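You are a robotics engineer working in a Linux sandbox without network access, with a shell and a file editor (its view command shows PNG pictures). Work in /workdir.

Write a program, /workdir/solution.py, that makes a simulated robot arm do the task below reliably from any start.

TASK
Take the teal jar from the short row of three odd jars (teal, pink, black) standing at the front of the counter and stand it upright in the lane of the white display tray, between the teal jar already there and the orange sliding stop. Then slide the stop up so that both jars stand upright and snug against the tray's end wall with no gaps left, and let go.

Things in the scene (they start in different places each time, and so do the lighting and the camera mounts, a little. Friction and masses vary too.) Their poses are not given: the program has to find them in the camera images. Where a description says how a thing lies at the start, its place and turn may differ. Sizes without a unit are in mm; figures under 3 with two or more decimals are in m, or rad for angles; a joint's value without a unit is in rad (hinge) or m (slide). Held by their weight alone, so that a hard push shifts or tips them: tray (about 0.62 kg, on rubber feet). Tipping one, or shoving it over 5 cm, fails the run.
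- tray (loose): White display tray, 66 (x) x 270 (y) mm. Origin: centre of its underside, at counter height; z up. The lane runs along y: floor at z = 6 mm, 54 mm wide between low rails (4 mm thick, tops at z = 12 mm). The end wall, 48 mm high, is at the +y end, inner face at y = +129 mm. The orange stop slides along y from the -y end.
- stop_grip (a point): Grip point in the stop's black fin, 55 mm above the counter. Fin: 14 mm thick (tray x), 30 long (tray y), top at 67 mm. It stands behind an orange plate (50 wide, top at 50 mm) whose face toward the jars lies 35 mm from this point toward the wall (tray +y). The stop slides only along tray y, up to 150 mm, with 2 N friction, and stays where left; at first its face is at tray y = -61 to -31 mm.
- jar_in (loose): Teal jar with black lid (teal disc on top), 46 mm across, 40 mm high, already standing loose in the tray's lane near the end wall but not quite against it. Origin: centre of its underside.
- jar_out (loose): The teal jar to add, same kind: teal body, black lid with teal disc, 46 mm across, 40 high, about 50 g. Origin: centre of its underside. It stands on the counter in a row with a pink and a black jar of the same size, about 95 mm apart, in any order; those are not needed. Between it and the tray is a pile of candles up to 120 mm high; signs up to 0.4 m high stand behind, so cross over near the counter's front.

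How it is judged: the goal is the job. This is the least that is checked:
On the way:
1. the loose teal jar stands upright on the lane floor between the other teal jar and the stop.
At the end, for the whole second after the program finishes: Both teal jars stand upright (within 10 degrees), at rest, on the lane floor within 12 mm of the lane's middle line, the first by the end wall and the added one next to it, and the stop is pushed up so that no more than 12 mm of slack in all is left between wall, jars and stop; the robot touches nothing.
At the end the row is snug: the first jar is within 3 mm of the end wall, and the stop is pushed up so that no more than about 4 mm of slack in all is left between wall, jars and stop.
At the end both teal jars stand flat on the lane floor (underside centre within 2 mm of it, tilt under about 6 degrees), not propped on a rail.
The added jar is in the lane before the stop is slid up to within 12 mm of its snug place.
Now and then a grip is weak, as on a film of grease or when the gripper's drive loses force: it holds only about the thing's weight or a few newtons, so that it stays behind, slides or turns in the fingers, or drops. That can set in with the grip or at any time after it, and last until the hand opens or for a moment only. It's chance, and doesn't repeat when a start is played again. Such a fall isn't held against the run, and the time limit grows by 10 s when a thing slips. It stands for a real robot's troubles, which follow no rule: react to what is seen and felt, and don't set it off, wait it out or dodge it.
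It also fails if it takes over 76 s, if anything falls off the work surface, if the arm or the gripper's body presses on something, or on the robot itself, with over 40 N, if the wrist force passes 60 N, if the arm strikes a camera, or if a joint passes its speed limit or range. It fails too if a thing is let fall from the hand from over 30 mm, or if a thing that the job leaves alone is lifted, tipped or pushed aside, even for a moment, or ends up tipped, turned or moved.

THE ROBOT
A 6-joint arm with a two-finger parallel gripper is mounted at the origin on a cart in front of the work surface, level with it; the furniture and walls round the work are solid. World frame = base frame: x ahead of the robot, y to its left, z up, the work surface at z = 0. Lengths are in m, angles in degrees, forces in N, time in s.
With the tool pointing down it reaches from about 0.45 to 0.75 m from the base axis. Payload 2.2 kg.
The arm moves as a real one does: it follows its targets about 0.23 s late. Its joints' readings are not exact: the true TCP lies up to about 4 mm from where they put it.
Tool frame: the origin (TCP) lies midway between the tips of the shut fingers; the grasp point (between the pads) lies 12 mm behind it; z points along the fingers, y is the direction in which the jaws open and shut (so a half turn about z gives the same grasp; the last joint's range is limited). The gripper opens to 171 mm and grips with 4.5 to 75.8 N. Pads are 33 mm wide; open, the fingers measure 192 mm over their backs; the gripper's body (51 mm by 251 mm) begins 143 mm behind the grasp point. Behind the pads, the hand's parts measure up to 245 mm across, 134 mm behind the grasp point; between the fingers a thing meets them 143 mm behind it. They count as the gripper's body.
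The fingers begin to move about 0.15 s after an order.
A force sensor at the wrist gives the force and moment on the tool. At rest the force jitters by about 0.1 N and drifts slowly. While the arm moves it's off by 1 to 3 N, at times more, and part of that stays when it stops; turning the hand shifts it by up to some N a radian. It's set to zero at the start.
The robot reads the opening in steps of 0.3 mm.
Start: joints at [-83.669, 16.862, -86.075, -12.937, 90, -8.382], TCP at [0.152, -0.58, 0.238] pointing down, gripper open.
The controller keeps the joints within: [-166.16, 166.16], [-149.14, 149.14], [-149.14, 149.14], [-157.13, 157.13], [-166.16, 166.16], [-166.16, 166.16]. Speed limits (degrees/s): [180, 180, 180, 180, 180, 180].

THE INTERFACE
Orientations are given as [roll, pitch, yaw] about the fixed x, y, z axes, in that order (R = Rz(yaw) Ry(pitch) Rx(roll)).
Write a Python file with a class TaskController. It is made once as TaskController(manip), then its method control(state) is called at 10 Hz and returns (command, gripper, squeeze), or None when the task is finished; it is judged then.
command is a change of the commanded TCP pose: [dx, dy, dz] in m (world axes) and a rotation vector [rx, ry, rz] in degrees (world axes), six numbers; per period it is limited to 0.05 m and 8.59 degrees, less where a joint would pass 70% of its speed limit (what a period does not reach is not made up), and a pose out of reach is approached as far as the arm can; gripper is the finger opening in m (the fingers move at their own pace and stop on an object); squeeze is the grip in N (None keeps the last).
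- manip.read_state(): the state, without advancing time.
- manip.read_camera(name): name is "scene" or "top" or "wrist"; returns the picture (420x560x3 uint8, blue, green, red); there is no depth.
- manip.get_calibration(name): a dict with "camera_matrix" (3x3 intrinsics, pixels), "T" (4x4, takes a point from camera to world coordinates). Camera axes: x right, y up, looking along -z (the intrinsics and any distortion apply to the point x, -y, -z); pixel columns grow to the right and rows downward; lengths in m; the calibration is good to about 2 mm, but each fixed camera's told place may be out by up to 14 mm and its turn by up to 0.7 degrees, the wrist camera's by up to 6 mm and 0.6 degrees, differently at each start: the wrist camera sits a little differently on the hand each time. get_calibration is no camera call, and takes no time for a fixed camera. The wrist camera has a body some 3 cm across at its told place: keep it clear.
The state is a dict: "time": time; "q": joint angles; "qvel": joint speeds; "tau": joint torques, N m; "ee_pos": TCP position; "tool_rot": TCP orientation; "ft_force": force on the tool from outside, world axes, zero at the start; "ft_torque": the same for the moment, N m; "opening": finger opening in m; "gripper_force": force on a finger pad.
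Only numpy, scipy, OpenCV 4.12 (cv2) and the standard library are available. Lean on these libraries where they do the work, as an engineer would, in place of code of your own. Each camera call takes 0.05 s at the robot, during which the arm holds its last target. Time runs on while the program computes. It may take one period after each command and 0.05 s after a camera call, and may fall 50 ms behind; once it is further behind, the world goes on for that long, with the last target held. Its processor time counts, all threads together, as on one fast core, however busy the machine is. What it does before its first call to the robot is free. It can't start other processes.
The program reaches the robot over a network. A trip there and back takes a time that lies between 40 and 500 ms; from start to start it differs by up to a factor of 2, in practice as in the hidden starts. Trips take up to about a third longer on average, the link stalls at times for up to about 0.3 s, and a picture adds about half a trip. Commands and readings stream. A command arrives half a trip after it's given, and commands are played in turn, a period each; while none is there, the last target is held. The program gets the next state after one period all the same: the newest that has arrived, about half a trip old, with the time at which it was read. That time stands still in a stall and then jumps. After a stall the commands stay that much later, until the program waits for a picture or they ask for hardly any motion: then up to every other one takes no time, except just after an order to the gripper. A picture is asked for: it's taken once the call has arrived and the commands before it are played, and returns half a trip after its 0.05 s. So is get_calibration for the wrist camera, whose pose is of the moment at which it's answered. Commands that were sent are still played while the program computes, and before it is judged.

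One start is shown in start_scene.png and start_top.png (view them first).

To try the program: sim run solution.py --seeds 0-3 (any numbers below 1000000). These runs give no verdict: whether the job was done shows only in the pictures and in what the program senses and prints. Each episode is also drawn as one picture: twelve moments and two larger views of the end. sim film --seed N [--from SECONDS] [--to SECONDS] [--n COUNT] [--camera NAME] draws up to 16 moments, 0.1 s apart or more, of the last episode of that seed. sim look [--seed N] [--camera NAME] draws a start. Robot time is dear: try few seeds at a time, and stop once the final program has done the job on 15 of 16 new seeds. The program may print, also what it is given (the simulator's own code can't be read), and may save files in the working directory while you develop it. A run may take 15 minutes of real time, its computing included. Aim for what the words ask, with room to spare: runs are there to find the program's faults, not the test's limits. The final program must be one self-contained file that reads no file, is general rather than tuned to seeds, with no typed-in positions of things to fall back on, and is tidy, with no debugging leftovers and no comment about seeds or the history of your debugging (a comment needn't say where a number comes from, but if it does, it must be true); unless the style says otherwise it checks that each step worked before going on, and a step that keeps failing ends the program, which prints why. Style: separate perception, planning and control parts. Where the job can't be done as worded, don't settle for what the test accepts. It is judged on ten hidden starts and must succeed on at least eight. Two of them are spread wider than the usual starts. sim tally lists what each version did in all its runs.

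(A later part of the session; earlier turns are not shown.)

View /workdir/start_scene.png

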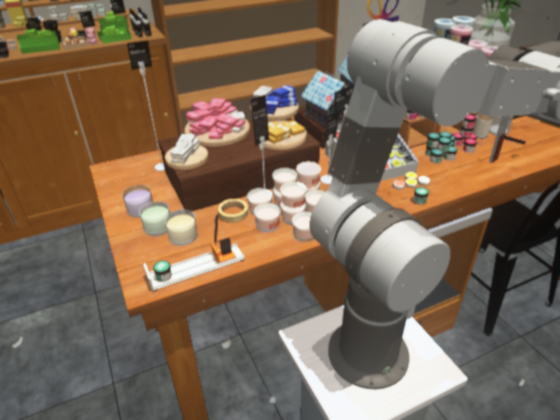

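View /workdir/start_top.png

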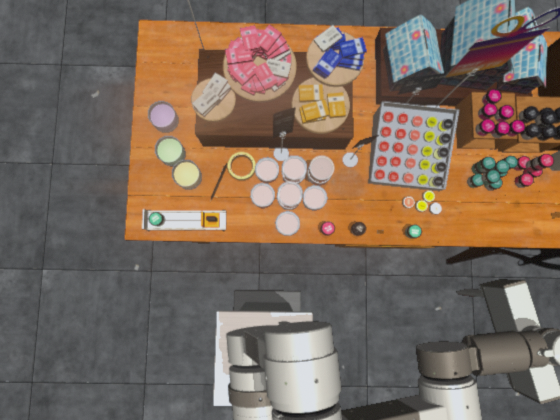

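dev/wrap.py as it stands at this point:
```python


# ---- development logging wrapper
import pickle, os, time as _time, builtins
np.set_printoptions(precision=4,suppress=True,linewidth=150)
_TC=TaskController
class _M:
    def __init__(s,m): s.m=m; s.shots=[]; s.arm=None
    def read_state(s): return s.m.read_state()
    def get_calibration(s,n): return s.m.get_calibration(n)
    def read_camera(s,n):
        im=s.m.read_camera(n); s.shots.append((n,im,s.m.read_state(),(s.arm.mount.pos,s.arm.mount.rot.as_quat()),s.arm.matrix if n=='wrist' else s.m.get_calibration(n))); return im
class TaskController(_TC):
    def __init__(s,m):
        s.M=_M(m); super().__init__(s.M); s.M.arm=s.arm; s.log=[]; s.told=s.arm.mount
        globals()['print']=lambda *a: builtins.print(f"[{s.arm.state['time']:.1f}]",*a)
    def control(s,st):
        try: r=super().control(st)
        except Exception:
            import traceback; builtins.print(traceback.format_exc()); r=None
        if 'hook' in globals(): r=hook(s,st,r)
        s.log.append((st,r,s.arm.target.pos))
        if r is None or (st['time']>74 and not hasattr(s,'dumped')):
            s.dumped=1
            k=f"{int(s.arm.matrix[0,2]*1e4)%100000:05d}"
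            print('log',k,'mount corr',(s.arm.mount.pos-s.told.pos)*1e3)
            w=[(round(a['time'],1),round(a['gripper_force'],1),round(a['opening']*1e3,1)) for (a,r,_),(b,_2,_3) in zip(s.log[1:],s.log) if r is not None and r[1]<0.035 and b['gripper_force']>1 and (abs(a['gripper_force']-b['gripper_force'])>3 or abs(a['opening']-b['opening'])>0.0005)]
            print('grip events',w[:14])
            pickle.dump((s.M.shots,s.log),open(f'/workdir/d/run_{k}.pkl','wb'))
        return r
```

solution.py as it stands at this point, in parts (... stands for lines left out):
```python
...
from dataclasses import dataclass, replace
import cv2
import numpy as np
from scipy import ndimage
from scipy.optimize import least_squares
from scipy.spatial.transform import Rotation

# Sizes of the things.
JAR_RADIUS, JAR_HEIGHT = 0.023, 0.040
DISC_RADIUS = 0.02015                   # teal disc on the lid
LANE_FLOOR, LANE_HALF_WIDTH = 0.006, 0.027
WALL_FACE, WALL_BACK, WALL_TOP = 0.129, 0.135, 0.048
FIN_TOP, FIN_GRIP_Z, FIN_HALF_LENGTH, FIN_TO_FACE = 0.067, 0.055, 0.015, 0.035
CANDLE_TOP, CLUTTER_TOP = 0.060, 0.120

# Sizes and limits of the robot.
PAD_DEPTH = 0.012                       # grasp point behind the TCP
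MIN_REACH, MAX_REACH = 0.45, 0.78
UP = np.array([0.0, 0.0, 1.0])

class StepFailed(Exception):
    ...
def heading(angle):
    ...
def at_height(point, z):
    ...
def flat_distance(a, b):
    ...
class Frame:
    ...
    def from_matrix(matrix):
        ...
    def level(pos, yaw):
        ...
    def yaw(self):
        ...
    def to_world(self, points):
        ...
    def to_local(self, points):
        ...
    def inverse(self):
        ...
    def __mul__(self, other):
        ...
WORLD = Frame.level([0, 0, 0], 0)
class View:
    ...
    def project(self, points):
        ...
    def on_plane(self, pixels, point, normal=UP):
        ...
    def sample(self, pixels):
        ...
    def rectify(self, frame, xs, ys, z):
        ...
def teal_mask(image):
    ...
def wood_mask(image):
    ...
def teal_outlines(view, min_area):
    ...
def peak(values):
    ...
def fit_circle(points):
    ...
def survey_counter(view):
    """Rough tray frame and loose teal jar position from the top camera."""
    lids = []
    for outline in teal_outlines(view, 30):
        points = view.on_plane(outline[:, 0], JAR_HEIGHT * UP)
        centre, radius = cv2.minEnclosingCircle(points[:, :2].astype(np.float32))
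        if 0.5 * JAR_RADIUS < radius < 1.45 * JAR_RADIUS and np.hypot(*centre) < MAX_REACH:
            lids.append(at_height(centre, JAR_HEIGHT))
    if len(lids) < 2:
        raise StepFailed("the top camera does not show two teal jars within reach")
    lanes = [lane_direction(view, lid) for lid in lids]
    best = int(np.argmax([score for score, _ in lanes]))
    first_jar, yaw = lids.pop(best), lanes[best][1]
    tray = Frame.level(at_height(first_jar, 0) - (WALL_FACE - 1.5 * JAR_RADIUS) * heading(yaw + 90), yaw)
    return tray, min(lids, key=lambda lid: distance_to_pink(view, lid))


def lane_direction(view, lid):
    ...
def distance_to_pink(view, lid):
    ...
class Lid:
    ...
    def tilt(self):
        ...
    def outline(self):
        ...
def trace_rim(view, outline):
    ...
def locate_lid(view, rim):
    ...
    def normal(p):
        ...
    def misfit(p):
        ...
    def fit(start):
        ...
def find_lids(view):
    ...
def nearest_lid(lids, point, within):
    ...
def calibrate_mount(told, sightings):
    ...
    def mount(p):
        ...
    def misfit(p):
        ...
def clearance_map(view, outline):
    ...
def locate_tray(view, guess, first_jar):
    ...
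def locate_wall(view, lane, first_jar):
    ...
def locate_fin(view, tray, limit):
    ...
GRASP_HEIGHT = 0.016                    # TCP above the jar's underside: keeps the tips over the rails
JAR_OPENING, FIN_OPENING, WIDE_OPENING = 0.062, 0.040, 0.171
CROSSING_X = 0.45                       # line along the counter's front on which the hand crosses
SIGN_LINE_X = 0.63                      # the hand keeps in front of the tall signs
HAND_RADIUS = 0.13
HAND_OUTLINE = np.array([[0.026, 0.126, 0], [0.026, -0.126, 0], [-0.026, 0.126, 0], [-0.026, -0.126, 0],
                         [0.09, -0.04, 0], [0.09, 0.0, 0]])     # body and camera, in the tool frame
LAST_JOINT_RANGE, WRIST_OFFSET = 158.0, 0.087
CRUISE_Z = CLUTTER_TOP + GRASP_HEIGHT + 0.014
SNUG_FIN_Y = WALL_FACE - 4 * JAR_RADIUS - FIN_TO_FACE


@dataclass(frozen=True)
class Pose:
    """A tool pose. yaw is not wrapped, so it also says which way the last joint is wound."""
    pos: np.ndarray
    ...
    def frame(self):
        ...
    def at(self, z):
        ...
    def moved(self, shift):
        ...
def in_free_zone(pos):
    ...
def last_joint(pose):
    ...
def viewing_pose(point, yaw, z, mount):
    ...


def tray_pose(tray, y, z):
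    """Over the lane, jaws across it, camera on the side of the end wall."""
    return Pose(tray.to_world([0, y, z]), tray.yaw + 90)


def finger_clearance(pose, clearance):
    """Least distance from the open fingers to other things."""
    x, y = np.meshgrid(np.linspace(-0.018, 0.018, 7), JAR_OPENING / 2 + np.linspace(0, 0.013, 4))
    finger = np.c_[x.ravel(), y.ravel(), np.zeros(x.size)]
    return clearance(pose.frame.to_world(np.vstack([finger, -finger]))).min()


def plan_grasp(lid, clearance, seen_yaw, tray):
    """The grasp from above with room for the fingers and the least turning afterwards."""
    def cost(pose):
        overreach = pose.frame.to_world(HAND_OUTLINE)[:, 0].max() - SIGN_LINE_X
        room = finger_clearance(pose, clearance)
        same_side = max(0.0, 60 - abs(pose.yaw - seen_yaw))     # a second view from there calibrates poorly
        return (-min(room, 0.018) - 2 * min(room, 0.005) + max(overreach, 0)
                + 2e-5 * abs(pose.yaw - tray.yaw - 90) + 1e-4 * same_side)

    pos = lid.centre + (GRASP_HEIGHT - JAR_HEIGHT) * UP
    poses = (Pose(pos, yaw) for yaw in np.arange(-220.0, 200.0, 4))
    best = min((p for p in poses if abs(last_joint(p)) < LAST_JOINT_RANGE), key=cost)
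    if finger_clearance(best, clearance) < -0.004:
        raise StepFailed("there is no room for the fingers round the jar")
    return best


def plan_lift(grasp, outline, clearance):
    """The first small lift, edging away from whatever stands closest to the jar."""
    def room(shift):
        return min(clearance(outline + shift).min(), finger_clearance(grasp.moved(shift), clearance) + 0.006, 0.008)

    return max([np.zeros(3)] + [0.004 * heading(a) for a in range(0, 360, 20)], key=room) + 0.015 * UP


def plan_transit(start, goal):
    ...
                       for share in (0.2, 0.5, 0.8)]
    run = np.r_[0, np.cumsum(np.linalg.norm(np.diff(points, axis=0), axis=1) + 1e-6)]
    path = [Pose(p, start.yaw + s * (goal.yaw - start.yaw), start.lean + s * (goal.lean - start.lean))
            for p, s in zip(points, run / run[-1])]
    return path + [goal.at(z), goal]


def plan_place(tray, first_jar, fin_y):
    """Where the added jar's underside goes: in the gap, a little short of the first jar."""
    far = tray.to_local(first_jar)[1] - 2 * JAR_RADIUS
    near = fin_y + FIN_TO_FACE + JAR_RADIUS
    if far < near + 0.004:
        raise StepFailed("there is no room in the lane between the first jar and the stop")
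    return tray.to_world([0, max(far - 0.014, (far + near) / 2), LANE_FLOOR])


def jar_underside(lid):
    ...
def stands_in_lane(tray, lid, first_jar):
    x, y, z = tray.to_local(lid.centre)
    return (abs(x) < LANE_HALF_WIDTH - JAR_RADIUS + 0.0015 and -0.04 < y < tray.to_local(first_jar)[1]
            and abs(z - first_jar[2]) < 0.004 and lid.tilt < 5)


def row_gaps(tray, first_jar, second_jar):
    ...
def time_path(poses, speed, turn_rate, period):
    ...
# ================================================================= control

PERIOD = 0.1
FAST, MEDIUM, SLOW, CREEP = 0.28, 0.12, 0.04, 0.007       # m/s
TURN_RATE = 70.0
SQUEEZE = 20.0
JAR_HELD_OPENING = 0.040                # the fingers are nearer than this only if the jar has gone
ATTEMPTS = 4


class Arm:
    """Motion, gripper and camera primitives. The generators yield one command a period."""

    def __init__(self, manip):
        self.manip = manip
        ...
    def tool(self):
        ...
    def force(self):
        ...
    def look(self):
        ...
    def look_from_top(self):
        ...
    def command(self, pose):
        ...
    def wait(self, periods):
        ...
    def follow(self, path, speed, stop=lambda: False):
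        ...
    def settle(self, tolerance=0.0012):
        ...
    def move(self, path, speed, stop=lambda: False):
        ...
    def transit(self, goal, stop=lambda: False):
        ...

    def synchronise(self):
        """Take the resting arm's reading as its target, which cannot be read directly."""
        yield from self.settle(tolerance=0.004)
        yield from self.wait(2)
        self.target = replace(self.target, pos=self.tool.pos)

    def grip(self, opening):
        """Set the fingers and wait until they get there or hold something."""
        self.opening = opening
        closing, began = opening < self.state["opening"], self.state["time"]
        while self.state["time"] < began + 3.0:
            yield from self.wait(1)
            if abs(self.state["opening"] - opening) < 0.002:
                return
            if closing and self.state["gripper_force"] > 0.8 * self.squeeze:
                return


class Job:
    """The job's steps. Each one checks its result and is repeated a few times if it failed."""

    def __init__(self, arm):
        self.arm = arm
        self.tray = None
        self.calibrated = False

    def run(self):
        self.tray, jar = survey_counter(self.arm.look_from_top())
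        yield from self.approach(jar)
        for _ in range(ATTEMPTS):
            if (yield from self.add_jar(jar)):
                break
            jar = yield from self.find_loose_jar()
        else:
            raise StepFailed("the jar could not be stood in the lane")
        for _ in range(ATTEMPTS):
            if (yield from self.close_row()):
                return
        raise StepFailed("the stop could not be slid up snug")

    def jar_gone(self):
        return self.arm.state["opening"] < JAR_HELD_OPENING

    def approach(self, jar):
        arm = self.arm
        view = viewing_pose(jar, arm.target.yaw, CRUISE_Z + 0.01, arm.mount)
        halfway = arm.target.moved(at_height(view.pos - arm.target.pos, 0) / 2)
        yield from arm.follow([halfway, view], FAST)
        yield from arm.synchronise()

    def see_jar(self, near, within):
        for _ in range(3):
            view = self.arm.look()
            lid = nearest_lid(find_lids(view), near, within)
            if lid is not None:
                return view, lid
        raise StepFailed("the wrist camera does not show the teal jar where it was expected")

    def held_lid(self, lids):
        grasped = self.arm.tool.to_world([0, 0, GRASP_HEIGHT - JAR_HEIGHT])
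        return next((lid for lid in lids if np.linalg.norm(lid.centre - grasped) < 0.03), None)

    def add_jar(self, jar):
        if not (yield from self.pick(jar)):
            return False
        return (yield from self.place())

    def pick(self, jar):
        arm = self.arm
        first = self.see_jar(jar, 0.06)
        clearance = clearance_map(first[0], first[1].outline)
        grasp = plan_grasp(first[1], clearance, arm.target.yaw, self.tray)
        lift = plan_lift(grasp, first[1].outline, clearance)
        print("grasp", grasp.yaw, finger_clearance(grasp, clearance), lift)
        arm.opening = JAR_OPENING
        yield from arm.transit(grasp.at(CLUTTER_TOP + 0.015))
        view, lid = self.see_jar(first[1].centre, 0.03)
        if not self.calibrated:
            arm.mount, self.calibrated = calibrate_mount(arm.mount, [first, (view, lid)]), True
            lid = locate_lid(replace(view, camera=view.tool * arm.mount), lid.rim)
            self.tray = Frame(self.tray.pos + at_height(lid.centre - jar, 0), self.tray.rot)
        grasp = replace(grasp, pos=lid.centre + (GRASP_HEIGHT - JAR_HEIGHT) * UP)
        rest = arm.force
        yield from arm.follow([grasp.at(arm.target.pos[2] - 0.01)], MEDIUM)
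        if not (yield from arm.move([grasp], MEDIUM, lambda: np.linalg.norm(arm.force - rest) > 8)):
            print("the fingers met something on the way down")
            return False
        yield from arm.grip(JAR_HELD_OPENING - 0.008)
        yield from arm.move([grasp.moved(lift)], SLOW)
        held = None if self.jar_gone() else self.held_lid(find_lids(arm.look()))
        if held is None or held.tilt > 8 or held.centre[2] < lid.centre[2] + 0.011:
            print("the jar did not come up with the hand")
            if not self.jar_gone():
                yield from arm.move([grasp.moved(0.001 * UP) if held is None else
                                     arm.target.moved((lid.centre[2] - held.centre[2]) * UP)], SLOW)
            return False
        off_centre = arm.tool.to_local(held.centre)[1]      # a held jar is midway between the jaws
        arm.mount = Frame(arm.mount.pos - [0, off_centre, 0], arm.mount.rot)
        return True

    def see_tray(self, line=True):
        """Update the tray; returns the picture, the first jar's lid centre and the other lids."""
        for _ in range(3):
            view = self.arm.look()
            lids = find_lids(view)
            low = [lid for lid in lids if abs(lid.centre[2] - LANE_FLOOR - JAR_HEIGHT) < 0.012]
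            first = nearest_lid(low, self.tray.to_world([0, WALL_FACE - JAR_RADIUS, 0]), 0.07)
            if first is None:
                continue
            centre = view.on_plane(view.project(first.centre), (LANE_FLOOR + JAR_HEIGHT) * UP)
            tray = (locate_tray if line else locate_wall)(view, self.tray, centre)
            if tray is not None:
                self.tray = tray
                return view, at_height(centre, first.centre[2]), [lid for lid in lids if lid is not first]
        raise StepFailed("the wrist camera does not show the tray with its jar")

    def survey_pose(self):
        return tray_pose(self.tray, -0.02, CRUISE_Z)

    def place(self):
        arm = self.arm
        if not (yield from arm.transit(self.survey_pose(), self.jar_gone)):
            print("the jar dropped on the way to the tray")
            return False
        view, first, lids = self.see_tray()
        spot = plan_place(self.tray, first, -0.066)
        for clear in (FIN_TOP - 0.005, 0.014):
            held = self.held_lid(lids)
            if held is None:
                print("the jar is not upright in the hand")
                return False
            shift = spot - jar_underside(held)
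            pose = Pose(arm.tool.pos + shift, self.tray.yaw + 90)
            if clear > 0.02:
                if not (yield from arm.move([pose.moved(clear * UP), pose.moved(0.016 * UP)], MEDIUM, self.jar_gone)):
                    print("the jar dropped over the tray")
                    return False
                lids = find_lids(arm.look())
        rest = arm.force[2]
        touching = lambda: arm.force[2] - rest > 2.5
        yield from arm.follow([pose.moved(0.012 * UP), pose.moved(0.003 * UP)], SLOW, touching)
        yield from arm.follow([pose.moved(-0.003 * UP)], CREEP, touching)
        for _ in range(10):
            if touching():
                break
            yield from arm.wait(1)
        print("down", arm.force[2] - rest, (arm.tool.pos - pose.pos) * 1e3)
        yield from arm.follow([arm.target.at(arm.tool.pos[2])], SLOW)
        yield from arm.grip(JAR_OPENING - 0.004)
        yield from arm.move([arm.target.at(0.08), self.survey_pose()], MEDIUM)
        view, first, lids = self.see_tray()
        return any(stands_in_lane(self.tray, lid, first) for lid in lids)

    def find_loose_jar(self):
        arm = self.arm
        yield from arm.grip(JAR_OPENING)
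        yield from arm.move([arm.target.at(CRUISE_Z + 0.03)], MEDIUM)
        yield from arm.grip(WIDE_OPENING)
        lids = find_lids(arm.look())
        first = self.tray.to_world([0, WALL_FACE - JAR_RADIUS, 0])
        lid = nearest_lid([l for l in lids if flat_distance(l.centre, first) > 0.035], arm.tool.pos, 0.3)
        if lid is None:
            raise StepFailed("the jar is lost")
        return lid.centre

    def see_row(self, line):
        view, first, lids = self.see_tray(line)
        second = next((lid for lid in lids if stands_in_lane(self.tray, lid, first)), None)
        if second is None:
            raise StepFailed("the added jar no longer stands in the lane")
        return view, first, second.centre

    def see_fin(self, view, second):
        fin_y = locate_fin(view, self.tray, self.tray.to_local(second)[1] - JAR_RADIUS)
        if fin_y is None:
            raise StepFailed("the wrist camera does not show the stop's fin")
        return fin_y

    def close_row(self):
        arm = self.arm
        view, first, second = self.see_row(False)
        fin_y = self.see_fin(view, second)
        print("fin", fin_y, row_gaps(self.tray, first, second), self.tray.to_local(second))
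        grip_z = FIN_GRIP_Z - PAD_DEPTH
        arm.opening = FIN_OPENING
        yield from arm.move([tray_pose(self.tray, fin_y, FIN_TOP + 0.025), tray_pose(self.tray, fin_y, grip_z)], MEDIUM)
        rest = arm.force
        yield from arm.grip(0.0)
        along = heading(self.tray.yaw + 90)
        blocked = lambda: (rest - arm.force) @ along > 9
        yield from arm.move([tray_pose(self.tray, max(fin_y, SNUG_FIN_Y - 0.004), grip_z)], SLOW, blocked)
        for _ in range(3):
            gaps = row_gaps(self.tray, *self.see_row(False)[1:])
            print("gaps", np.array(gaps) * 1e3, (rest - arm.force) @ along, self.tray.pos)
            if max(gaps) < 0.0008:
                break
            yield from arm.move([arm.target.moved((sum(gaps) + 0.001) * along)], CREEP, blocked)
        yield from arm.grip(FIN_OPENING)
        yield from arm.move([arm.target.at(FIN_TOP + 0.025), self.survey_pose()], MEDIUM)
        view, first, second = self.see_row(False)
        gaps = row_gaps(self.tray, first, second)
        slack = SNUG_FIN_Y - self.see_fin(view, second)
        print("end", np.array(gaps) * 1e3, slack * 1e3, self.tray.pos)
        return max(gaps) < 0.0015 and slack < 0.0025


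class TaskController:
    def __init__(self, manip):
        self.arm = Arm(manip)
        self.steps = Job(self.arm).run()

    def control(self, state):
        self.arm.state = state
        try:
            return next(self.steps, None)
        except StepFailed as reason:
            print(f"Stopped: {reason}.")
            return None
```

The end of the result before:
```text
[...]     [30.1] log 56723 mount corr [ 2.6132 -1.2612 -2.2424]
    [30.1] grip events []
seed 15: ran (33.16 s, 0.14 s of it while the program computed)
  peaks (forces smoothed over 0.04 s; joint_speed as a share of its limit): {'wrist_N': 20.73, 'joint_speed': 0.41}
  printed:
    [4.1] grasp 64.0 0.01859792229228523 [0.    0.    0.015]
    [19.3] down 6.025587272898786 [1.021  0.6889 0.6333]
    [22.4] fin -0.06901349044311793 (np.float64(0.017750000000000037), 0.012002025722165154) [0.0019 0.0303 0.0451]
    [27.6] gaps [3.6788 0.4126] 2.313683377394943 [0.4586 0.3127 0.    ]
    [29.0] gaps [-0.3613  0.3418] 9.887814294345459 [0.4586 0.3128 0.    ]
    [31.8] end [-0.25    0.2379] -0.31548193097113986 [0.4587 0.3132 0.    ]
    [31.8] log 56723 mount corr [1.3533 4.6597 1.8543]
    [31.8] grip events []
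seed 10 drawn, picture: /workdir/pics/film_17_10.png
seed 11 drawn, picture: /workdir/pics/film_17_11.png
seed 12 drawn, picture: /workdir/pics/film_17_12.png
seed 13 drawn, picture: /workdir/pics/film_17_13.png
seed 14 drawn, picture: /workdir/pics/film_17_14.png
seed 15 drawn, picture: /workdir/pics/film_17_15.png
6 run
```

```bash
cd /workdir; sed -i 's/k=f"{int(s.arm.matrix\[0,2\]\*1e4)%100000:05d}"/k=f"{int(abs(s.M.shots[0][4]["T"][0,3])*1e7)%1000:03d}_{len(s.log)}"/' dev/wrap.py; grep -n 'k=f' dev/wrap.py; sim film --seed 4 --from 8.5 --to 20 --n 16 --camera wrist; sim tally
```

```text
25:            k=f"{int(abs(s.M.shots[0][4]["T"][0,3])*1e7)%1000:03d}_{len(s.log)}"
picture: /workdir/pics/part_0_4.png
version 1, dev/probe0.py: 1 runs, on seeds 0; peak wrist force 1 N, highest fall 0 mm, largest shift of a thing to be left alone 0 mm
version 2, dev/probe1.py: 1 runs, on seeds 0; peak wrist force 2 N, highest fall 0 mm, largest shift of a thing to be left alone 0 mm
version 3, dev/logged.py: 7 runs, on seeds 0,4,7,20,23,28,39; peak wrist force 20 N, highest fall 0 mm, largest shift of a thing to be left alone 0 mm
version 4, dev/logged.py: 8 runs, on seeds 4,10-15,39; peak wrist force 21 N, highest fall 0 mm, largest shift of a thing to be left alone 0 mm
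The program as it stands hasn't run.
```

View /workdir/pics/part_0_4.png

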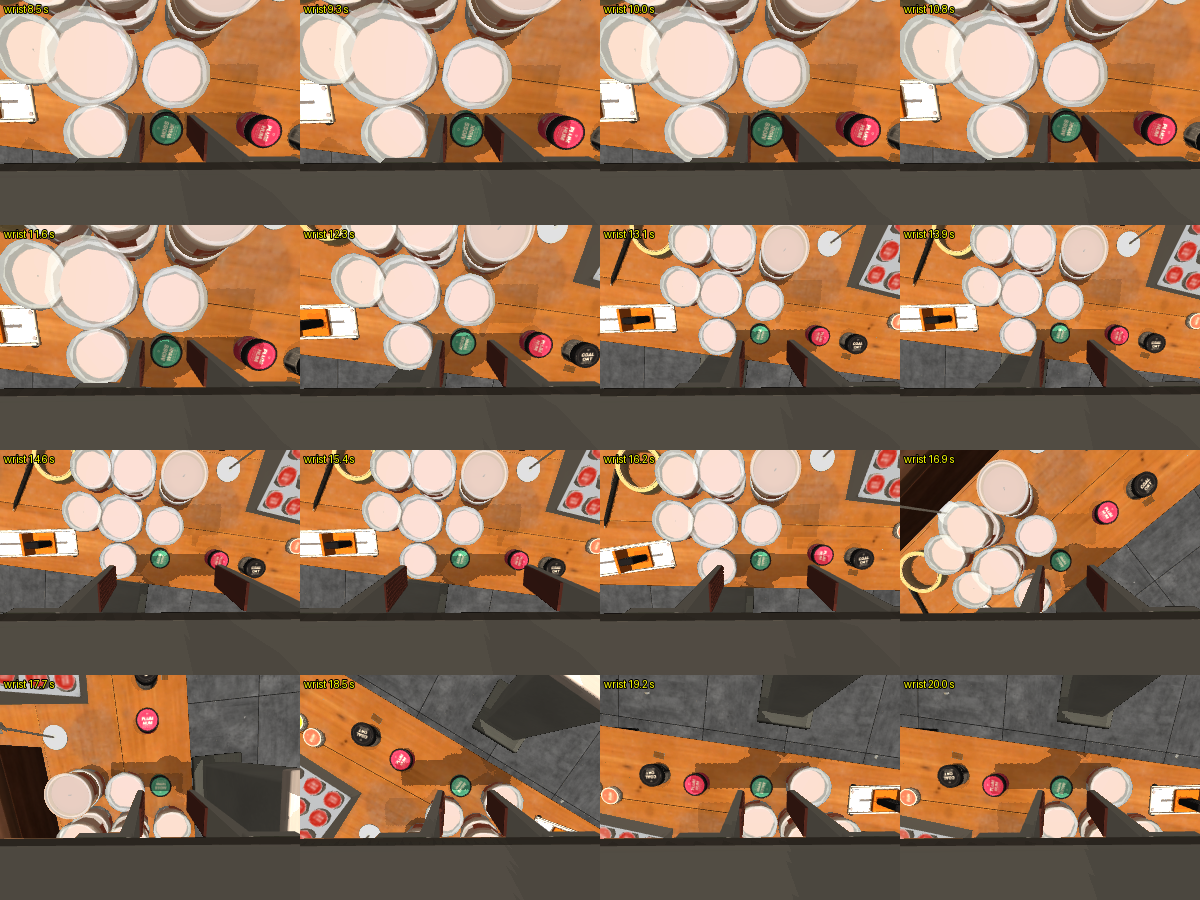

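```bash
cd /workdir; python3 - <<'E'
s=open('dev/part2.py').read()
# planning
a=s.index("def plan_grasp"); b=s.index("def plan_lift")
s=s[:a]+'''def plan_grasp(pos, clearance, tray, yaws, seen_yaw=None):
    """The grasp from above with room for the fingers and the least turning afterwards.

    A yaw well away from seen_yaw is preferred: two such views calibrate the wrist camera.
    """
    def cost(pose):
        room = finger_clearance(pose, clearance)
        overreach = max(pose.frame.to_world(HAND_OUTLINE)[:, 0].max() - SIGN_LINE_X, 0)
        same_side = 0 if seen_yaw is None else max(60 - abs(pose.yaw - seen_yaw), 0)
        return (-min(room, 0.014) - 2 * min(room, 0.005) + overreach
                + 3e-5 * abs(pose.yaw - tray.yaw - 90) + 1e-4 * same_side)

    poses = [pose for pose in (Pose(pos, yaw) for yaw in yaws) if abs(last_joint(pose)) < LAST_JOINT_RANGE]
    best = min(poses, key=cost)
    if finger_clearance(best, clearance) < -0.004:
        raise StepFailed("there is no room for the fingers round the jar")
    return best


def plan_pick(view, lid, tray, seen_yaw):
    """Grasp pose and first lift for a jar that stands on the counter, the tray or a candle."""
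    pos = lid.centre - JAR_HEIGHT / 2 * lid.normal + (GRASP_HEIGHT - JAR_HEIGHT / 2) * UP
    if over_tray(tray, lid.centre):
        clearance, yaws = open_space, tray.yaw + np.array([-90.0, 90.0])
    elif lid.centre[2] > JAR_HEIGHT + CANDLE_TOP / 2:
        clearance, yaws = open_space, [-180.0, 0.0, 180.0]
    else:
        clearance, yaws = clearance_map(view, lid.outline), np.arange(-220.0, 200.0, 4)
    grasp = plan_grasp(pos, clearance, tray, yaws, seen_yaw)
    return grasp, plan_lift(grasp, lid.outline, clearance)


def open_space(points):
    return np.ones(len(points))


def over_tray(tray, point):
    x, y, _ = tray.to_local(point)
    return abs(x) < LANE_HALF_WIDTH + 0.018 and abs(y) < WALL_BACK


'''+s[b:]
s=s.replace('''def plan_place(tray, first_jar, fin_y):''','''def plan_place(tray, first_jar):''').replace("near = fin_y + FIN_TO_FACE + JAR_RADIUS","near = STOP_FACE_LIMIT + JAR_RADIUS")
s=s.replace("-0.04 < y < tray","STOP_FACE_LIMIT - 0.02 < y < tray")
a=s.index("    def grip(self"); b=s.index("class TaskController")
s=s[:a]+'''    def grip(self, opening):
        """Set the fingers and wait until they get there or stop on something."""
        self.opening = opening
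        start = steady = self.state
        while self.state["time"] < start["time"] + 3.0:
            yield from self.wait(1)
            now = self.state
            if abs(now["opening"] - steady["opening"]) > 0.0007:
                steady = now
            holding = opening < start["opening"] and now["gripper_force"] > 0.8 * self.squeeze
            stalled = steady is not start and now["time"] > steady["time"] + 0.3
            if abs(now["opening"] - opening) < 0.002 or holding or stalled:
                return

    def lower_until_touch(self, pose, stop):
        """Come down on a surface expected at a pose, and rest on it without pressing."""
        free = self.force[2]

        def done():
            return self.force[2] - free > TOUCH_FORCE or stop()

        yield from self.follow([pose.at(self.target.pos[2] - 0.005), pose.moved(0.004 * UP)], SLOW, done)
        yield from self.follow([pose.moved(-0.003 * UP)], CREEP, done)
        for _ in range(10):
            if not done():
                yield from self.wait(1)
        yield from self.follow([self.target.at(self.tool.pos[2])], SLOW)


class Job:
    """The job's steps. Each one checks its result and is tried again a few times if it failed."""

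    def __init__(self, arm):
        self.arm = arm
        self.calibrated = False
        self.tray = self.first_jar = None
        self.last_held = None           # where the jar was last known to be

    def run(self):
        self.tray, self.first_jar, jar = survey_counter(self.arm.look_from_top())
        yield from self.approach(jar)
        for _ in range(ATTEMPTS):
            if (yield from self.pick(jar)) and (yield from self.place()):
                break
            jar = yield from self.find_loose_jar()
            if jar is None:
                break
        else:
            raise StepFailed("the jar could not be stood in the lane")
        for _ in range(ATTEMPTS):
            if (yield from self.close_row()):
                return
        raise StepFailed("the stop could not be slid up snug")

    # ---- looking

    def look_for(self, what, find):
        """Take wrist pictures until find(view) gives something."""
        for _ in range(3):
            found = find(self.arm.look())
            if found is not None:
                return found
        raise StepFailed(f"the wrist camera does not show {what}")

    def see_jar(self, near, within):
        def find(view):
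            lid = nearest_lid(find_lids(view), near, within)
            return None if lid is None else (view, lid)

        return self.look_for("the teal jar where it was expected", find)

    def see_tray(self, locate):
        """Update the tray and its first jar; returns the picture and the other lids in it."""
        def find(view):
            lids = find_lids(view)
            low = [lid for lid in lids if abs(lid.centre[2] - LANE_FLOOR - JAR_HEIGHT) < 0.012]
            first = nearest_lid(low, self.tray.to_world([0, WALL_FACE - JAR_RADIUS, 0]), 0.06)
            if first is None:
                return None
            centre = view.on_plane(view.project(first.centre), (LANE_FLOOR + JAR_HEIGHT) * UP)
            tray = locate(view, self.tray, centre)
            if tray is None:
                return None
            self.tray, self.first_jar = tray, at_height(centre, first.centre[2])
            return view, [lid for lid in lids if lid is not first]

        return self.look_for("the tray with its jar", find)

    def see_row(self, locate=locate_wall):
        """The picture, and the added jar's lid centre if that jar stands in the lane."""
        view, lids = self.see_tray(locate)
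        return view, next((lid.centre for lid in lids if stands_in_lane(self.tray, lid, self.first_jar)), None)

    def held_lid(self, lids):
        grasped = self.arm.tool.to_world([0, 0, GRASP_HEIGHT - JAR_HEIGHT])
        return next((lid for lid in lids if np.linalg.norm(lid.centre - grasped) < 0.03), None)

    def jar_gone(self):
        gone = self.arm.state["opening"] < JAR_HELD_OPENING
        if not gone:
            self.last_held = self.arm.tool.pos
        return gone

    # ---- adding the jar

    def approach(self, jar):
        arm = self.arm
        view = viewing_pose(jar, arm.target.yaw, CRUISE_Z + 0.01, arm.mount)
        halfway = arm.target.moved(at_height(view.pos - arm.target.pos, 0) / 2)
        yield from arm.follow([halfway, view], FAST)
        yield from arm.synchronise()

    def calibrate(self, sightings, rough_jar):
        """Correct the wrist camera's mount, and with it what the top camera gave."""
        self.arm.mount, self.calibrated = calibrate_mount(self.arm.mount, sightings), True
        view, lid = sightings[-1]
        lid = locate_lid(replace(view, camera=view.tool * self.arm.mount), lid.rim)
        shift = at_height(lid.centre - rough_jar, 0)
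        self.tray, self.first_jar = Frame(self.tray.pos + shift, self.tray.rot), self.first_jar + shift
        return lid

    def pick(self, jar):
        arm = self.arm
        view, seen = self.see_jar(jar, 0.06)
        grasp, lift = plan_pick(view, seen, self.tray, None if self.calibrated else arm.target.yaw)
        arm.opening = JAR_OPENING
        yield from arm.transit(grasp.at(max(CLUTTER_TOP, seen.centre[2]) + 0.015))
        close_view, lid = self.see_jar(seen.centre, 0.03)
        if not self.calibrated:
            lid = self.calibrate([(view, seen), (close_view, lid)], jar)
        grasp, self.last_held = grasp.moved(lid.centre - seen.centre), lid.centre
        free = arm.force
        path = [grasp.at(arm.target.pos[2] - 0.01), grasp]
        if not (yield from arm.move(path, MEDIUM, lambda: np.linalg.norm(arm.force - free) > BUMP_FORCE)):
            print("The fingers met something on the way down.")
            return False
        yield from arm.grip(JAR_HELD_OPENING - 0.008)
        yield from arm.move([grasp.moved(lift)], SLOW)
        held = None if self.jar_gone() else self.held_lid(find_lids(arm.look()))
        if held is None or held.tilt > MAX_HELD_TILT or held.centre[2] < lid.centre[2] + lift[2] - 0.005:
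            print("The jar did not come up with the hand.")
            if held is not None:
                yield from arm.move([arm.target.moved(min(lid.centre[2] - held.centre[2], 0) * UP)], SLOW)
            return False
        off_centre = arm.tool.to_local(held.centre)[1]      # a held jar is midway between the jaws
        arm.mount = Frame(arm.mount.pos - [0, np.clip(off_centre, -0.003, 0.003), 0], arm.mount.rot)
        return True

    def placing_pose(self, lids):
        """The pose that stands the held jar on its spot, allowing for how it sits in the fingers."""
        held, tool = self.held_lid(lids), self.arm.tool.pos
        underside = tool - GRASP_HEIGHT * UP if held is None else jar_underside(held)
        return Pose(tool + plan_place(self.tray, self.first_jar) - underside, self.tray.yaw + 90)

    def place(self):
        arm = self.arm
        if not (yield from arm.transit(survey_pose(self.tray), self.jar_gone)):
            print("The jar dropped on the way to the tray.")
            return False
        pose = self.placing_pose(self.see_tray(locate_tray)[1])
        # The pause is where the fingertips would still clear the jar if it had dropped into the lane.
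        path = [pose.moved(FIN_TOP * UP), pose.moved((JAR_HEIGHT - GRASP_HEIGHT + 0.003) * UP)]
        if not (yield from arm.move(path, MEDIUM, self.jar_gone)):
            print("The jar dropped over the tray.")
            return False
        yield from arm.lower_until_touch(self.placing_pose(find_lids(arm.look())), self.jar_gone)
        yield from arm.grip(JAR_OPENING - 0.004)
        yield from arm.move([arm.target.at(FIN_TOP + 0.02), survey_pose(self.tray)], MEDIUM)
        if self.see_row()[1] is None:
            print("The jar does not stand flat in the lane.")
            return False
        return True

    def find_loose_jar(self):
        """Look for the jar after a mishap; returns its lid centre, or None if it stands in the lane."""
        arm = self.arm
        yield from arm.grip(JAR_OPENING)
        yield from arm.follow([arm.target.at(max(CRUISE_Z, arm.target.pos[2]))], FAST)
        for aside in (0.0, 0.17, -0.17, 0.34, -0.34):
            arm.opening = WIDE_OPENING
            yield from arm.transit(viewing_pose(self.last_held + [0, aside, 0], arm.target.yaw, SEARCH_Z, arm.mount))
            lids = [lid for lid in find_lids(arm.look())
                    if flat_distance(lid.centre, self.first_jar) > JAR_RADIUS and np.hypot(*lid.centre[:2]) < MAX_REACH]
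            lid = nearest_lid(lids, self.last_held, 1.0)
            if lid is None:
                continue
            print("found", lid.centre, lid.tilt)
            if over_tray(self.tray, lid.centre):
                yield from arm.transit(survey_pose(self.tray))
                if self.see_row(locate_tray)[1] is not None:
                    return None
            elif flat_distance(lid.centre, (arm.tool * arm.mount).pos) > 0.05:
                yield from arm.transit(viewing_pose(lid.centre, arm.target.yaw, SEARCH_Z, arm.mount))
            return lid.centre
        raise StepFailed("the jar is nowhere to be seen standing upright")

    # ---- sliding the stop

    def measure_row(self):
        """The fin's tray y, and the gaps before and between the jars."""
        view, second = self.see_row()
        if second is None:
            raise StepFailed("the added jar no longer stands in the lane")
        fin_y = locate_fin(view, self.tray, self.tray.to_local(second)[1] - JAR_RADIUS)
        return fin_y, row_gaps(self.tray, self.first_jar, second)

    def close_row(self):
        arm = self.arm
        fin_y, _ = self.measure_row()
        if fin_y is None:
            raise StepFailed("the wrist camera does not show the stop's fin")
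        grip_z = FIN_GRIP_Z - PAD_DEPTH
        arm.opening = FIN_OPENING
        yield from arm.move([tray_pose(self.tray, fin_y, z) for z in (FIN_TOP + 0.03, grip_z)], MEDIUM)
        free, along = arm.force, heading(self.tray.yaw + 90)

        def blocked():
            return (free - arm.force) @ along > BUMP_FORCE

        yield from arm.grip(0.0)
        if abs(arm.state["opening"] - FIN_THICKNESS) < 0.004:
            yield from arm.move([tray_pose(self.tray, max(fin_y, SNUG_FIN_Y - 0.004), grip_z)], SLOW, blocked)
            for _ in range(3):
                _, gaps = self.measure_row()
                print("gaps", np.array(gaps) * 1e3, (free - arm.force) @ along, self.tray.pos)
                if max(gaps) < 0.0008:
                    break
                yield from arm.move([arm.target.moved((sum(gaps) + 0.0005) * along)], CREEP, blocked)
        yield from arm.grip(FIN_OPENING)
        yield from arm.move([arm.target.at(FIN_TOP + 0.025), survey_pose(self.tray)], MEDIUM)
        fin_y, gaps = self.measure_row()
        print("end", np.array(gaps) * 1e3, (SNUG_FIN_Y - fin_y) * 1e3, self.tray.pos)
        return fin_y is not None and SNUG_FIN_Y - fin_y < 0.002 and max(gaps) < 0.0015


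'''+s[b:]
s=s.replace('''def finger_clearance(''','''def survey_pose(tray):
    """From here the wrist camera sees the whole lane."""
    return tray_pose(tray, -0.02, CRUISE_Z)


def finger_clearance(''')
s=s.replace("ATTEMPTS = 4\n","TOUCH_FORCE, BUMP_FORCE = 2.5, 9.0\nMAX_HELD_TILT = 25.0\nATTEMPTS = 4\n")
s=s.replace("SNUG_FIN_Y = W","SEARCH_Z = CRUISE_Z + 0.04\nSNUG_FIN_Y = W")
open('dev/part2.py','w').write(s)
s=open('dev/part1.py').read()
s=s.replace("CANDLE_TOP, CL","FIN_THICKNESS = 0.014\nSTOP_FACE_LIMIT = -0.031                # at first the stop's face is no nearer the wall than this\nCANDLE_TOP, CL")
s=s.replace("return tray, min(lids","return tray, first_jar, min(lids").replace("Rough tray frame and loose teal jar position from the top camera.","Rough tray frame, and the lid centres of the jar in it and the jar to add.")
open('dev/part1.py','w').write(s)
E
cat > dev/mk.sh <<'E'
cd /workdir; cat dev/part1.py dev/part2.py > solution.py; cat solution.py dev/wrap.py > dev/logged.py; cat solution.py dev/wrap.py dev/hook.py > dev/dropped.py
E
cat > dev/hook.py <<'E'

def hook(s,st,r):
    "force one drop during the carry, at a y read from d/drop.txt"
    if r is None: return r
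    if not hasattr(s,'dy'):
        L=open('/workdir/d/drop.txt').read().split(); s.dy=float(L[0]); open('/workdir/d/drop.txt','w').write(' '.join(L[1:]+L[:1])); s.n=0
    if s.n<3 and (s.n or (abs(r[1]-0.032)<1e-6 and s.arm.target.pos[2]>0.14 and s.arm.target.pos[1]>s.dy)):
        if not s.n: print('forced drop at',s.arm.target.pos)
        s.n+=1; return (r[0],0.048,r[2])
    return r
E
sh dev/mk.sh; echo "-0.25 -0.15 -0.07 0.03 0.12 0.19" > d/drop.txt; for s in 11 12 0 14 20 28; do sim run dev/dropped.py --seeds $s; done
```

```text
seed 11: ran (29.94 s, 0.07 s of it while the program computed)
  peaks (forces smoothed over 0.04 s; joint_speed as a share of its limit): {'wrist_N': 1.95, 'joint_speed': 0.38}
  printed:
    [12.0] forced drop at [ 0.4519 -0.2289  0.15  ]
    [13.5] The jar dropped on the way to the tray.
    [28.5] Stopped: the jar is nowhere to be seen standing upright.
    [28.5] log 561_267 mount corr [ 4.1554 -1.817  -1.935 ]
    [28.5] grip events [(12.3, 0.0, 47.0)]
seed 11 drawn, picture: /workdir/pics/film_18_11.png
1 run
seed 12: ran (31.8 s)
  peaks (forces smoothed over 0.04 s; joint_speed as a share of its limit): {'wrist_N': 2.07, 'joint_speed': 0.39}
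  printed:
    [12.9] forced drop at [ 0.45   -0.1427  0.15  ]
    [14.6] The jar dropped on the way to the tray.
    [30.4] Stopped: the jar is nowhere to be seen standing upright.
    [30.4] log 755_280 mount corr [-0.088   0.4946  4.3203]
    [30.4] grip events [(13.3, 0.0, 47.6)]
seed 12 drawn, picture: /workdir/pics/film_19_12.png
1 run
seed 0: ran (31.39 s)
  peaks (forces smoothed over 0.04 s; joint_speed as a share of its limit): {'wrist_N': 1.94, 'joint_speed': 0.4}
  printed:
    [12.6] forced drop at [ 0.45   -0.0454  0.15  ]
    [14.2] The jar dropped on the way to the tray.
    [30.0] Stopped: the jar is nowhere to be seen standing upright.
    [30.0] log 558_276 mount corr [ 3.6125 -1.4857 -0.9105]
    [30.0] grip events [(12.9, 0.2, 45.8)]
seed 0 drawn, picture: /workdir/pics/film_20_0.png
1 run
seed 14: ran (30.73 s)
  peaks (forces smoothed over 0.04 s; joint_speed as a share of its limit): {'wrist_N': 1.98, 'joint_speed': 0.38}
  printed:
    [12.7] forced drop at [0.4503 0.0515 0.15  ]
    [14.2] The jar dropped on the way to the tray.
    [29.4] Stopped: the jar is nowhere to be seen standing upright.
    [29.4] log 728_278 mount corr [ 2.5221 -1.2752 -2.173 ]
    [29.4] grip events [(13.1, 0.0, 47.3)]
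seed 14 drawn, picture: /workdir/pics/film_21_14.png
1 run
seed 20: ran (31.26 s, 0.13 s of it while the program computed)
  peaks (forces smoothed over 0.04 s; joint_speed as a share of its limit): {'wrist_N': 1.9, 'joint_speed': 0.38}
  printed:
    [13.6] forced drop at [0.4423 0.1396 0.15  ]
    [14.8] The jar dropped on the way to the tray.
    [29.9] Stopped: the jar is nowhere to be seen standing upright.
    [29.9] log 361_277 mount corr [ 1.5174 -0.2068  0.2511]
    [29.9] grip events [(13.9, 7.9, 45.8), (14.0, 0.0, 47.9)]
seed 20 drawn, picture: /workdir/pics/film_22_20.png
1 run
seed 28: ran (30.91 s)
  peaks (forces smoothed over 0.04 s; joint_speed as a share of its limit): {'wrist_N': 1.28, 'joint_speed': 0.38}
  printed:
    [13.5] forced drop at [0.4551 0.1904 0.15  ]
    [14.9] The jar dropped on the way to the tray.
    [29.6] Stopped: the jar is nowhere to be seen standing upright.
    [29.6] log 281_279 mount corr [-2.1092  1.8869 -1.6589]
    [29.6] grip events [(13.8, 0.0, 47.3)]
seed 28 drawn, picture: /workdir/pics/film_23_28.png
1 run
```

```bash
cd /workdir; python3 - <<'E'
import pickle,cv2,numpy as np
R=[]
for k in '561_267 755_280 558_276 728_278 361_277 281_279'.split():
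    S,L=pickle.load(open(f'd/run_{k}.pkl','rb')); R.append(np.hstack([s[1][:330] for s in S[4:7]]))
cv2.imwrite('m.png',np.vstack(R))
E
sim film --seed 11 --from 12.1 --to 15 --n 16 --camera top; sim film --seed 14 --from 12.9 --to 14.4 --n 16 --camera scene
```

View /workdir/m.png

```text
picture: /workdir/pics/part_1_11.png
picture: /workdir/pics/part_2_14.png
```

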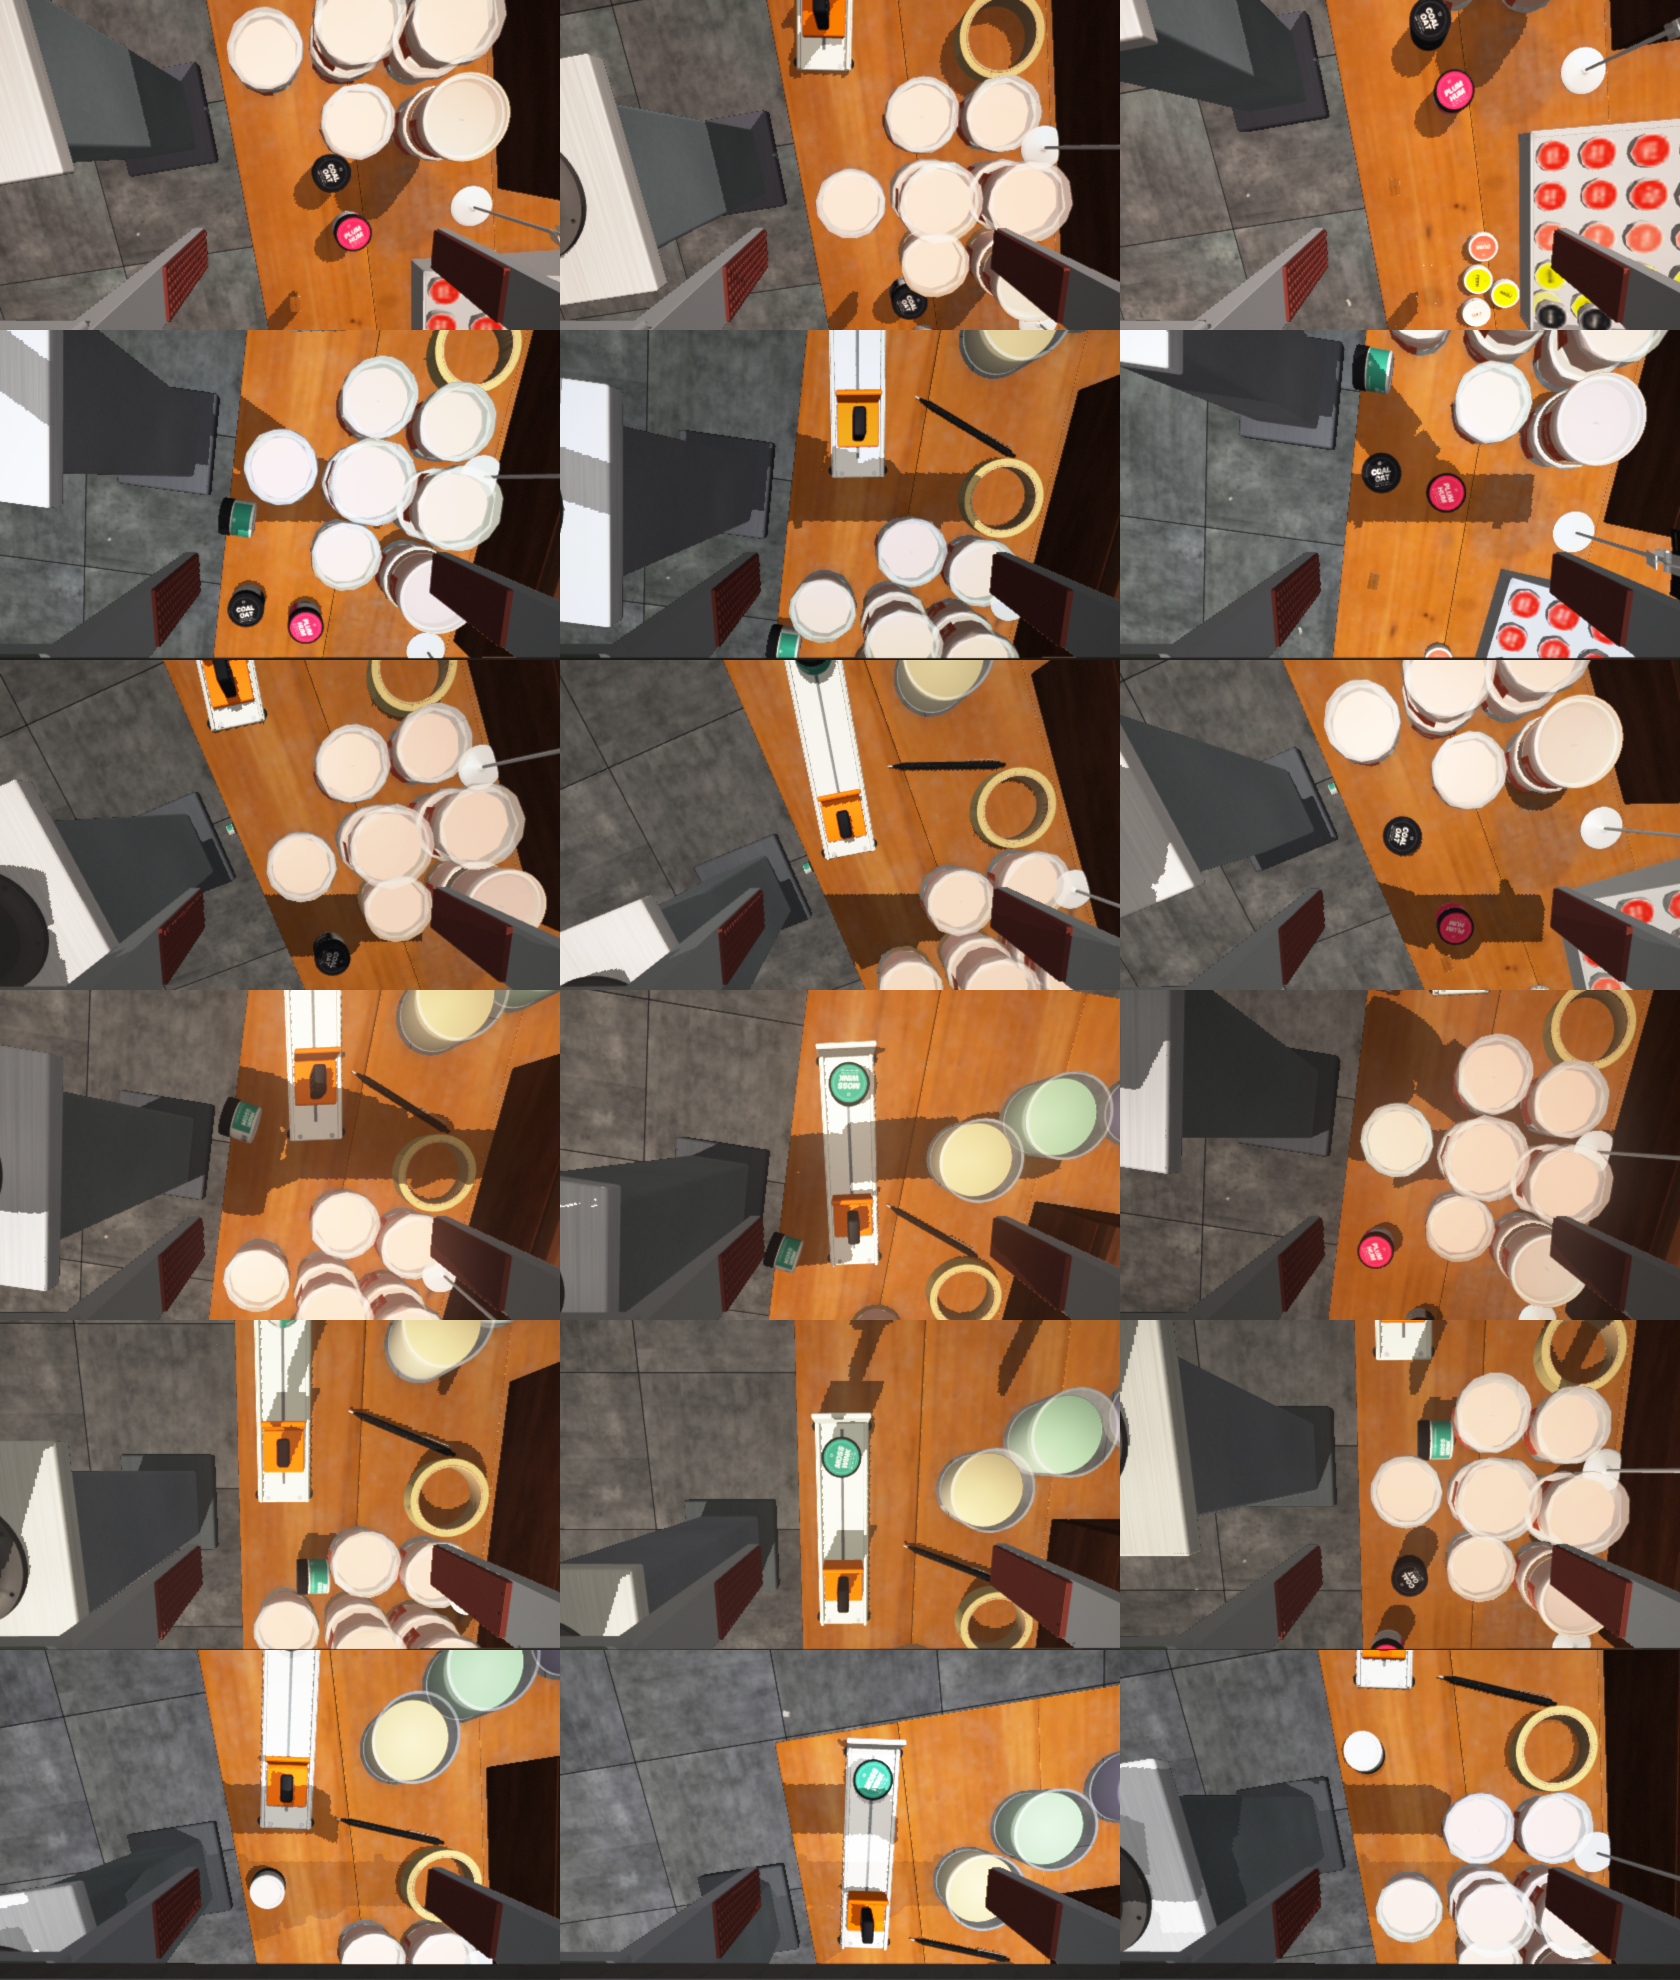

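```bash
cd /workdir; sim film --seed 28 --from 13.6 --to 15.1 --n 16 --camera wrist; sim film --seed 11 --from 12.1 --to 13.6 --n 16 --camera wrist
```

View /workdir/pics/part_3_28.png

View /workdir/pics/part_4_11.png

```text
picture: /workdir/pics/part_3_28.png
picture: /workdir/pics/part_4_11.png
```

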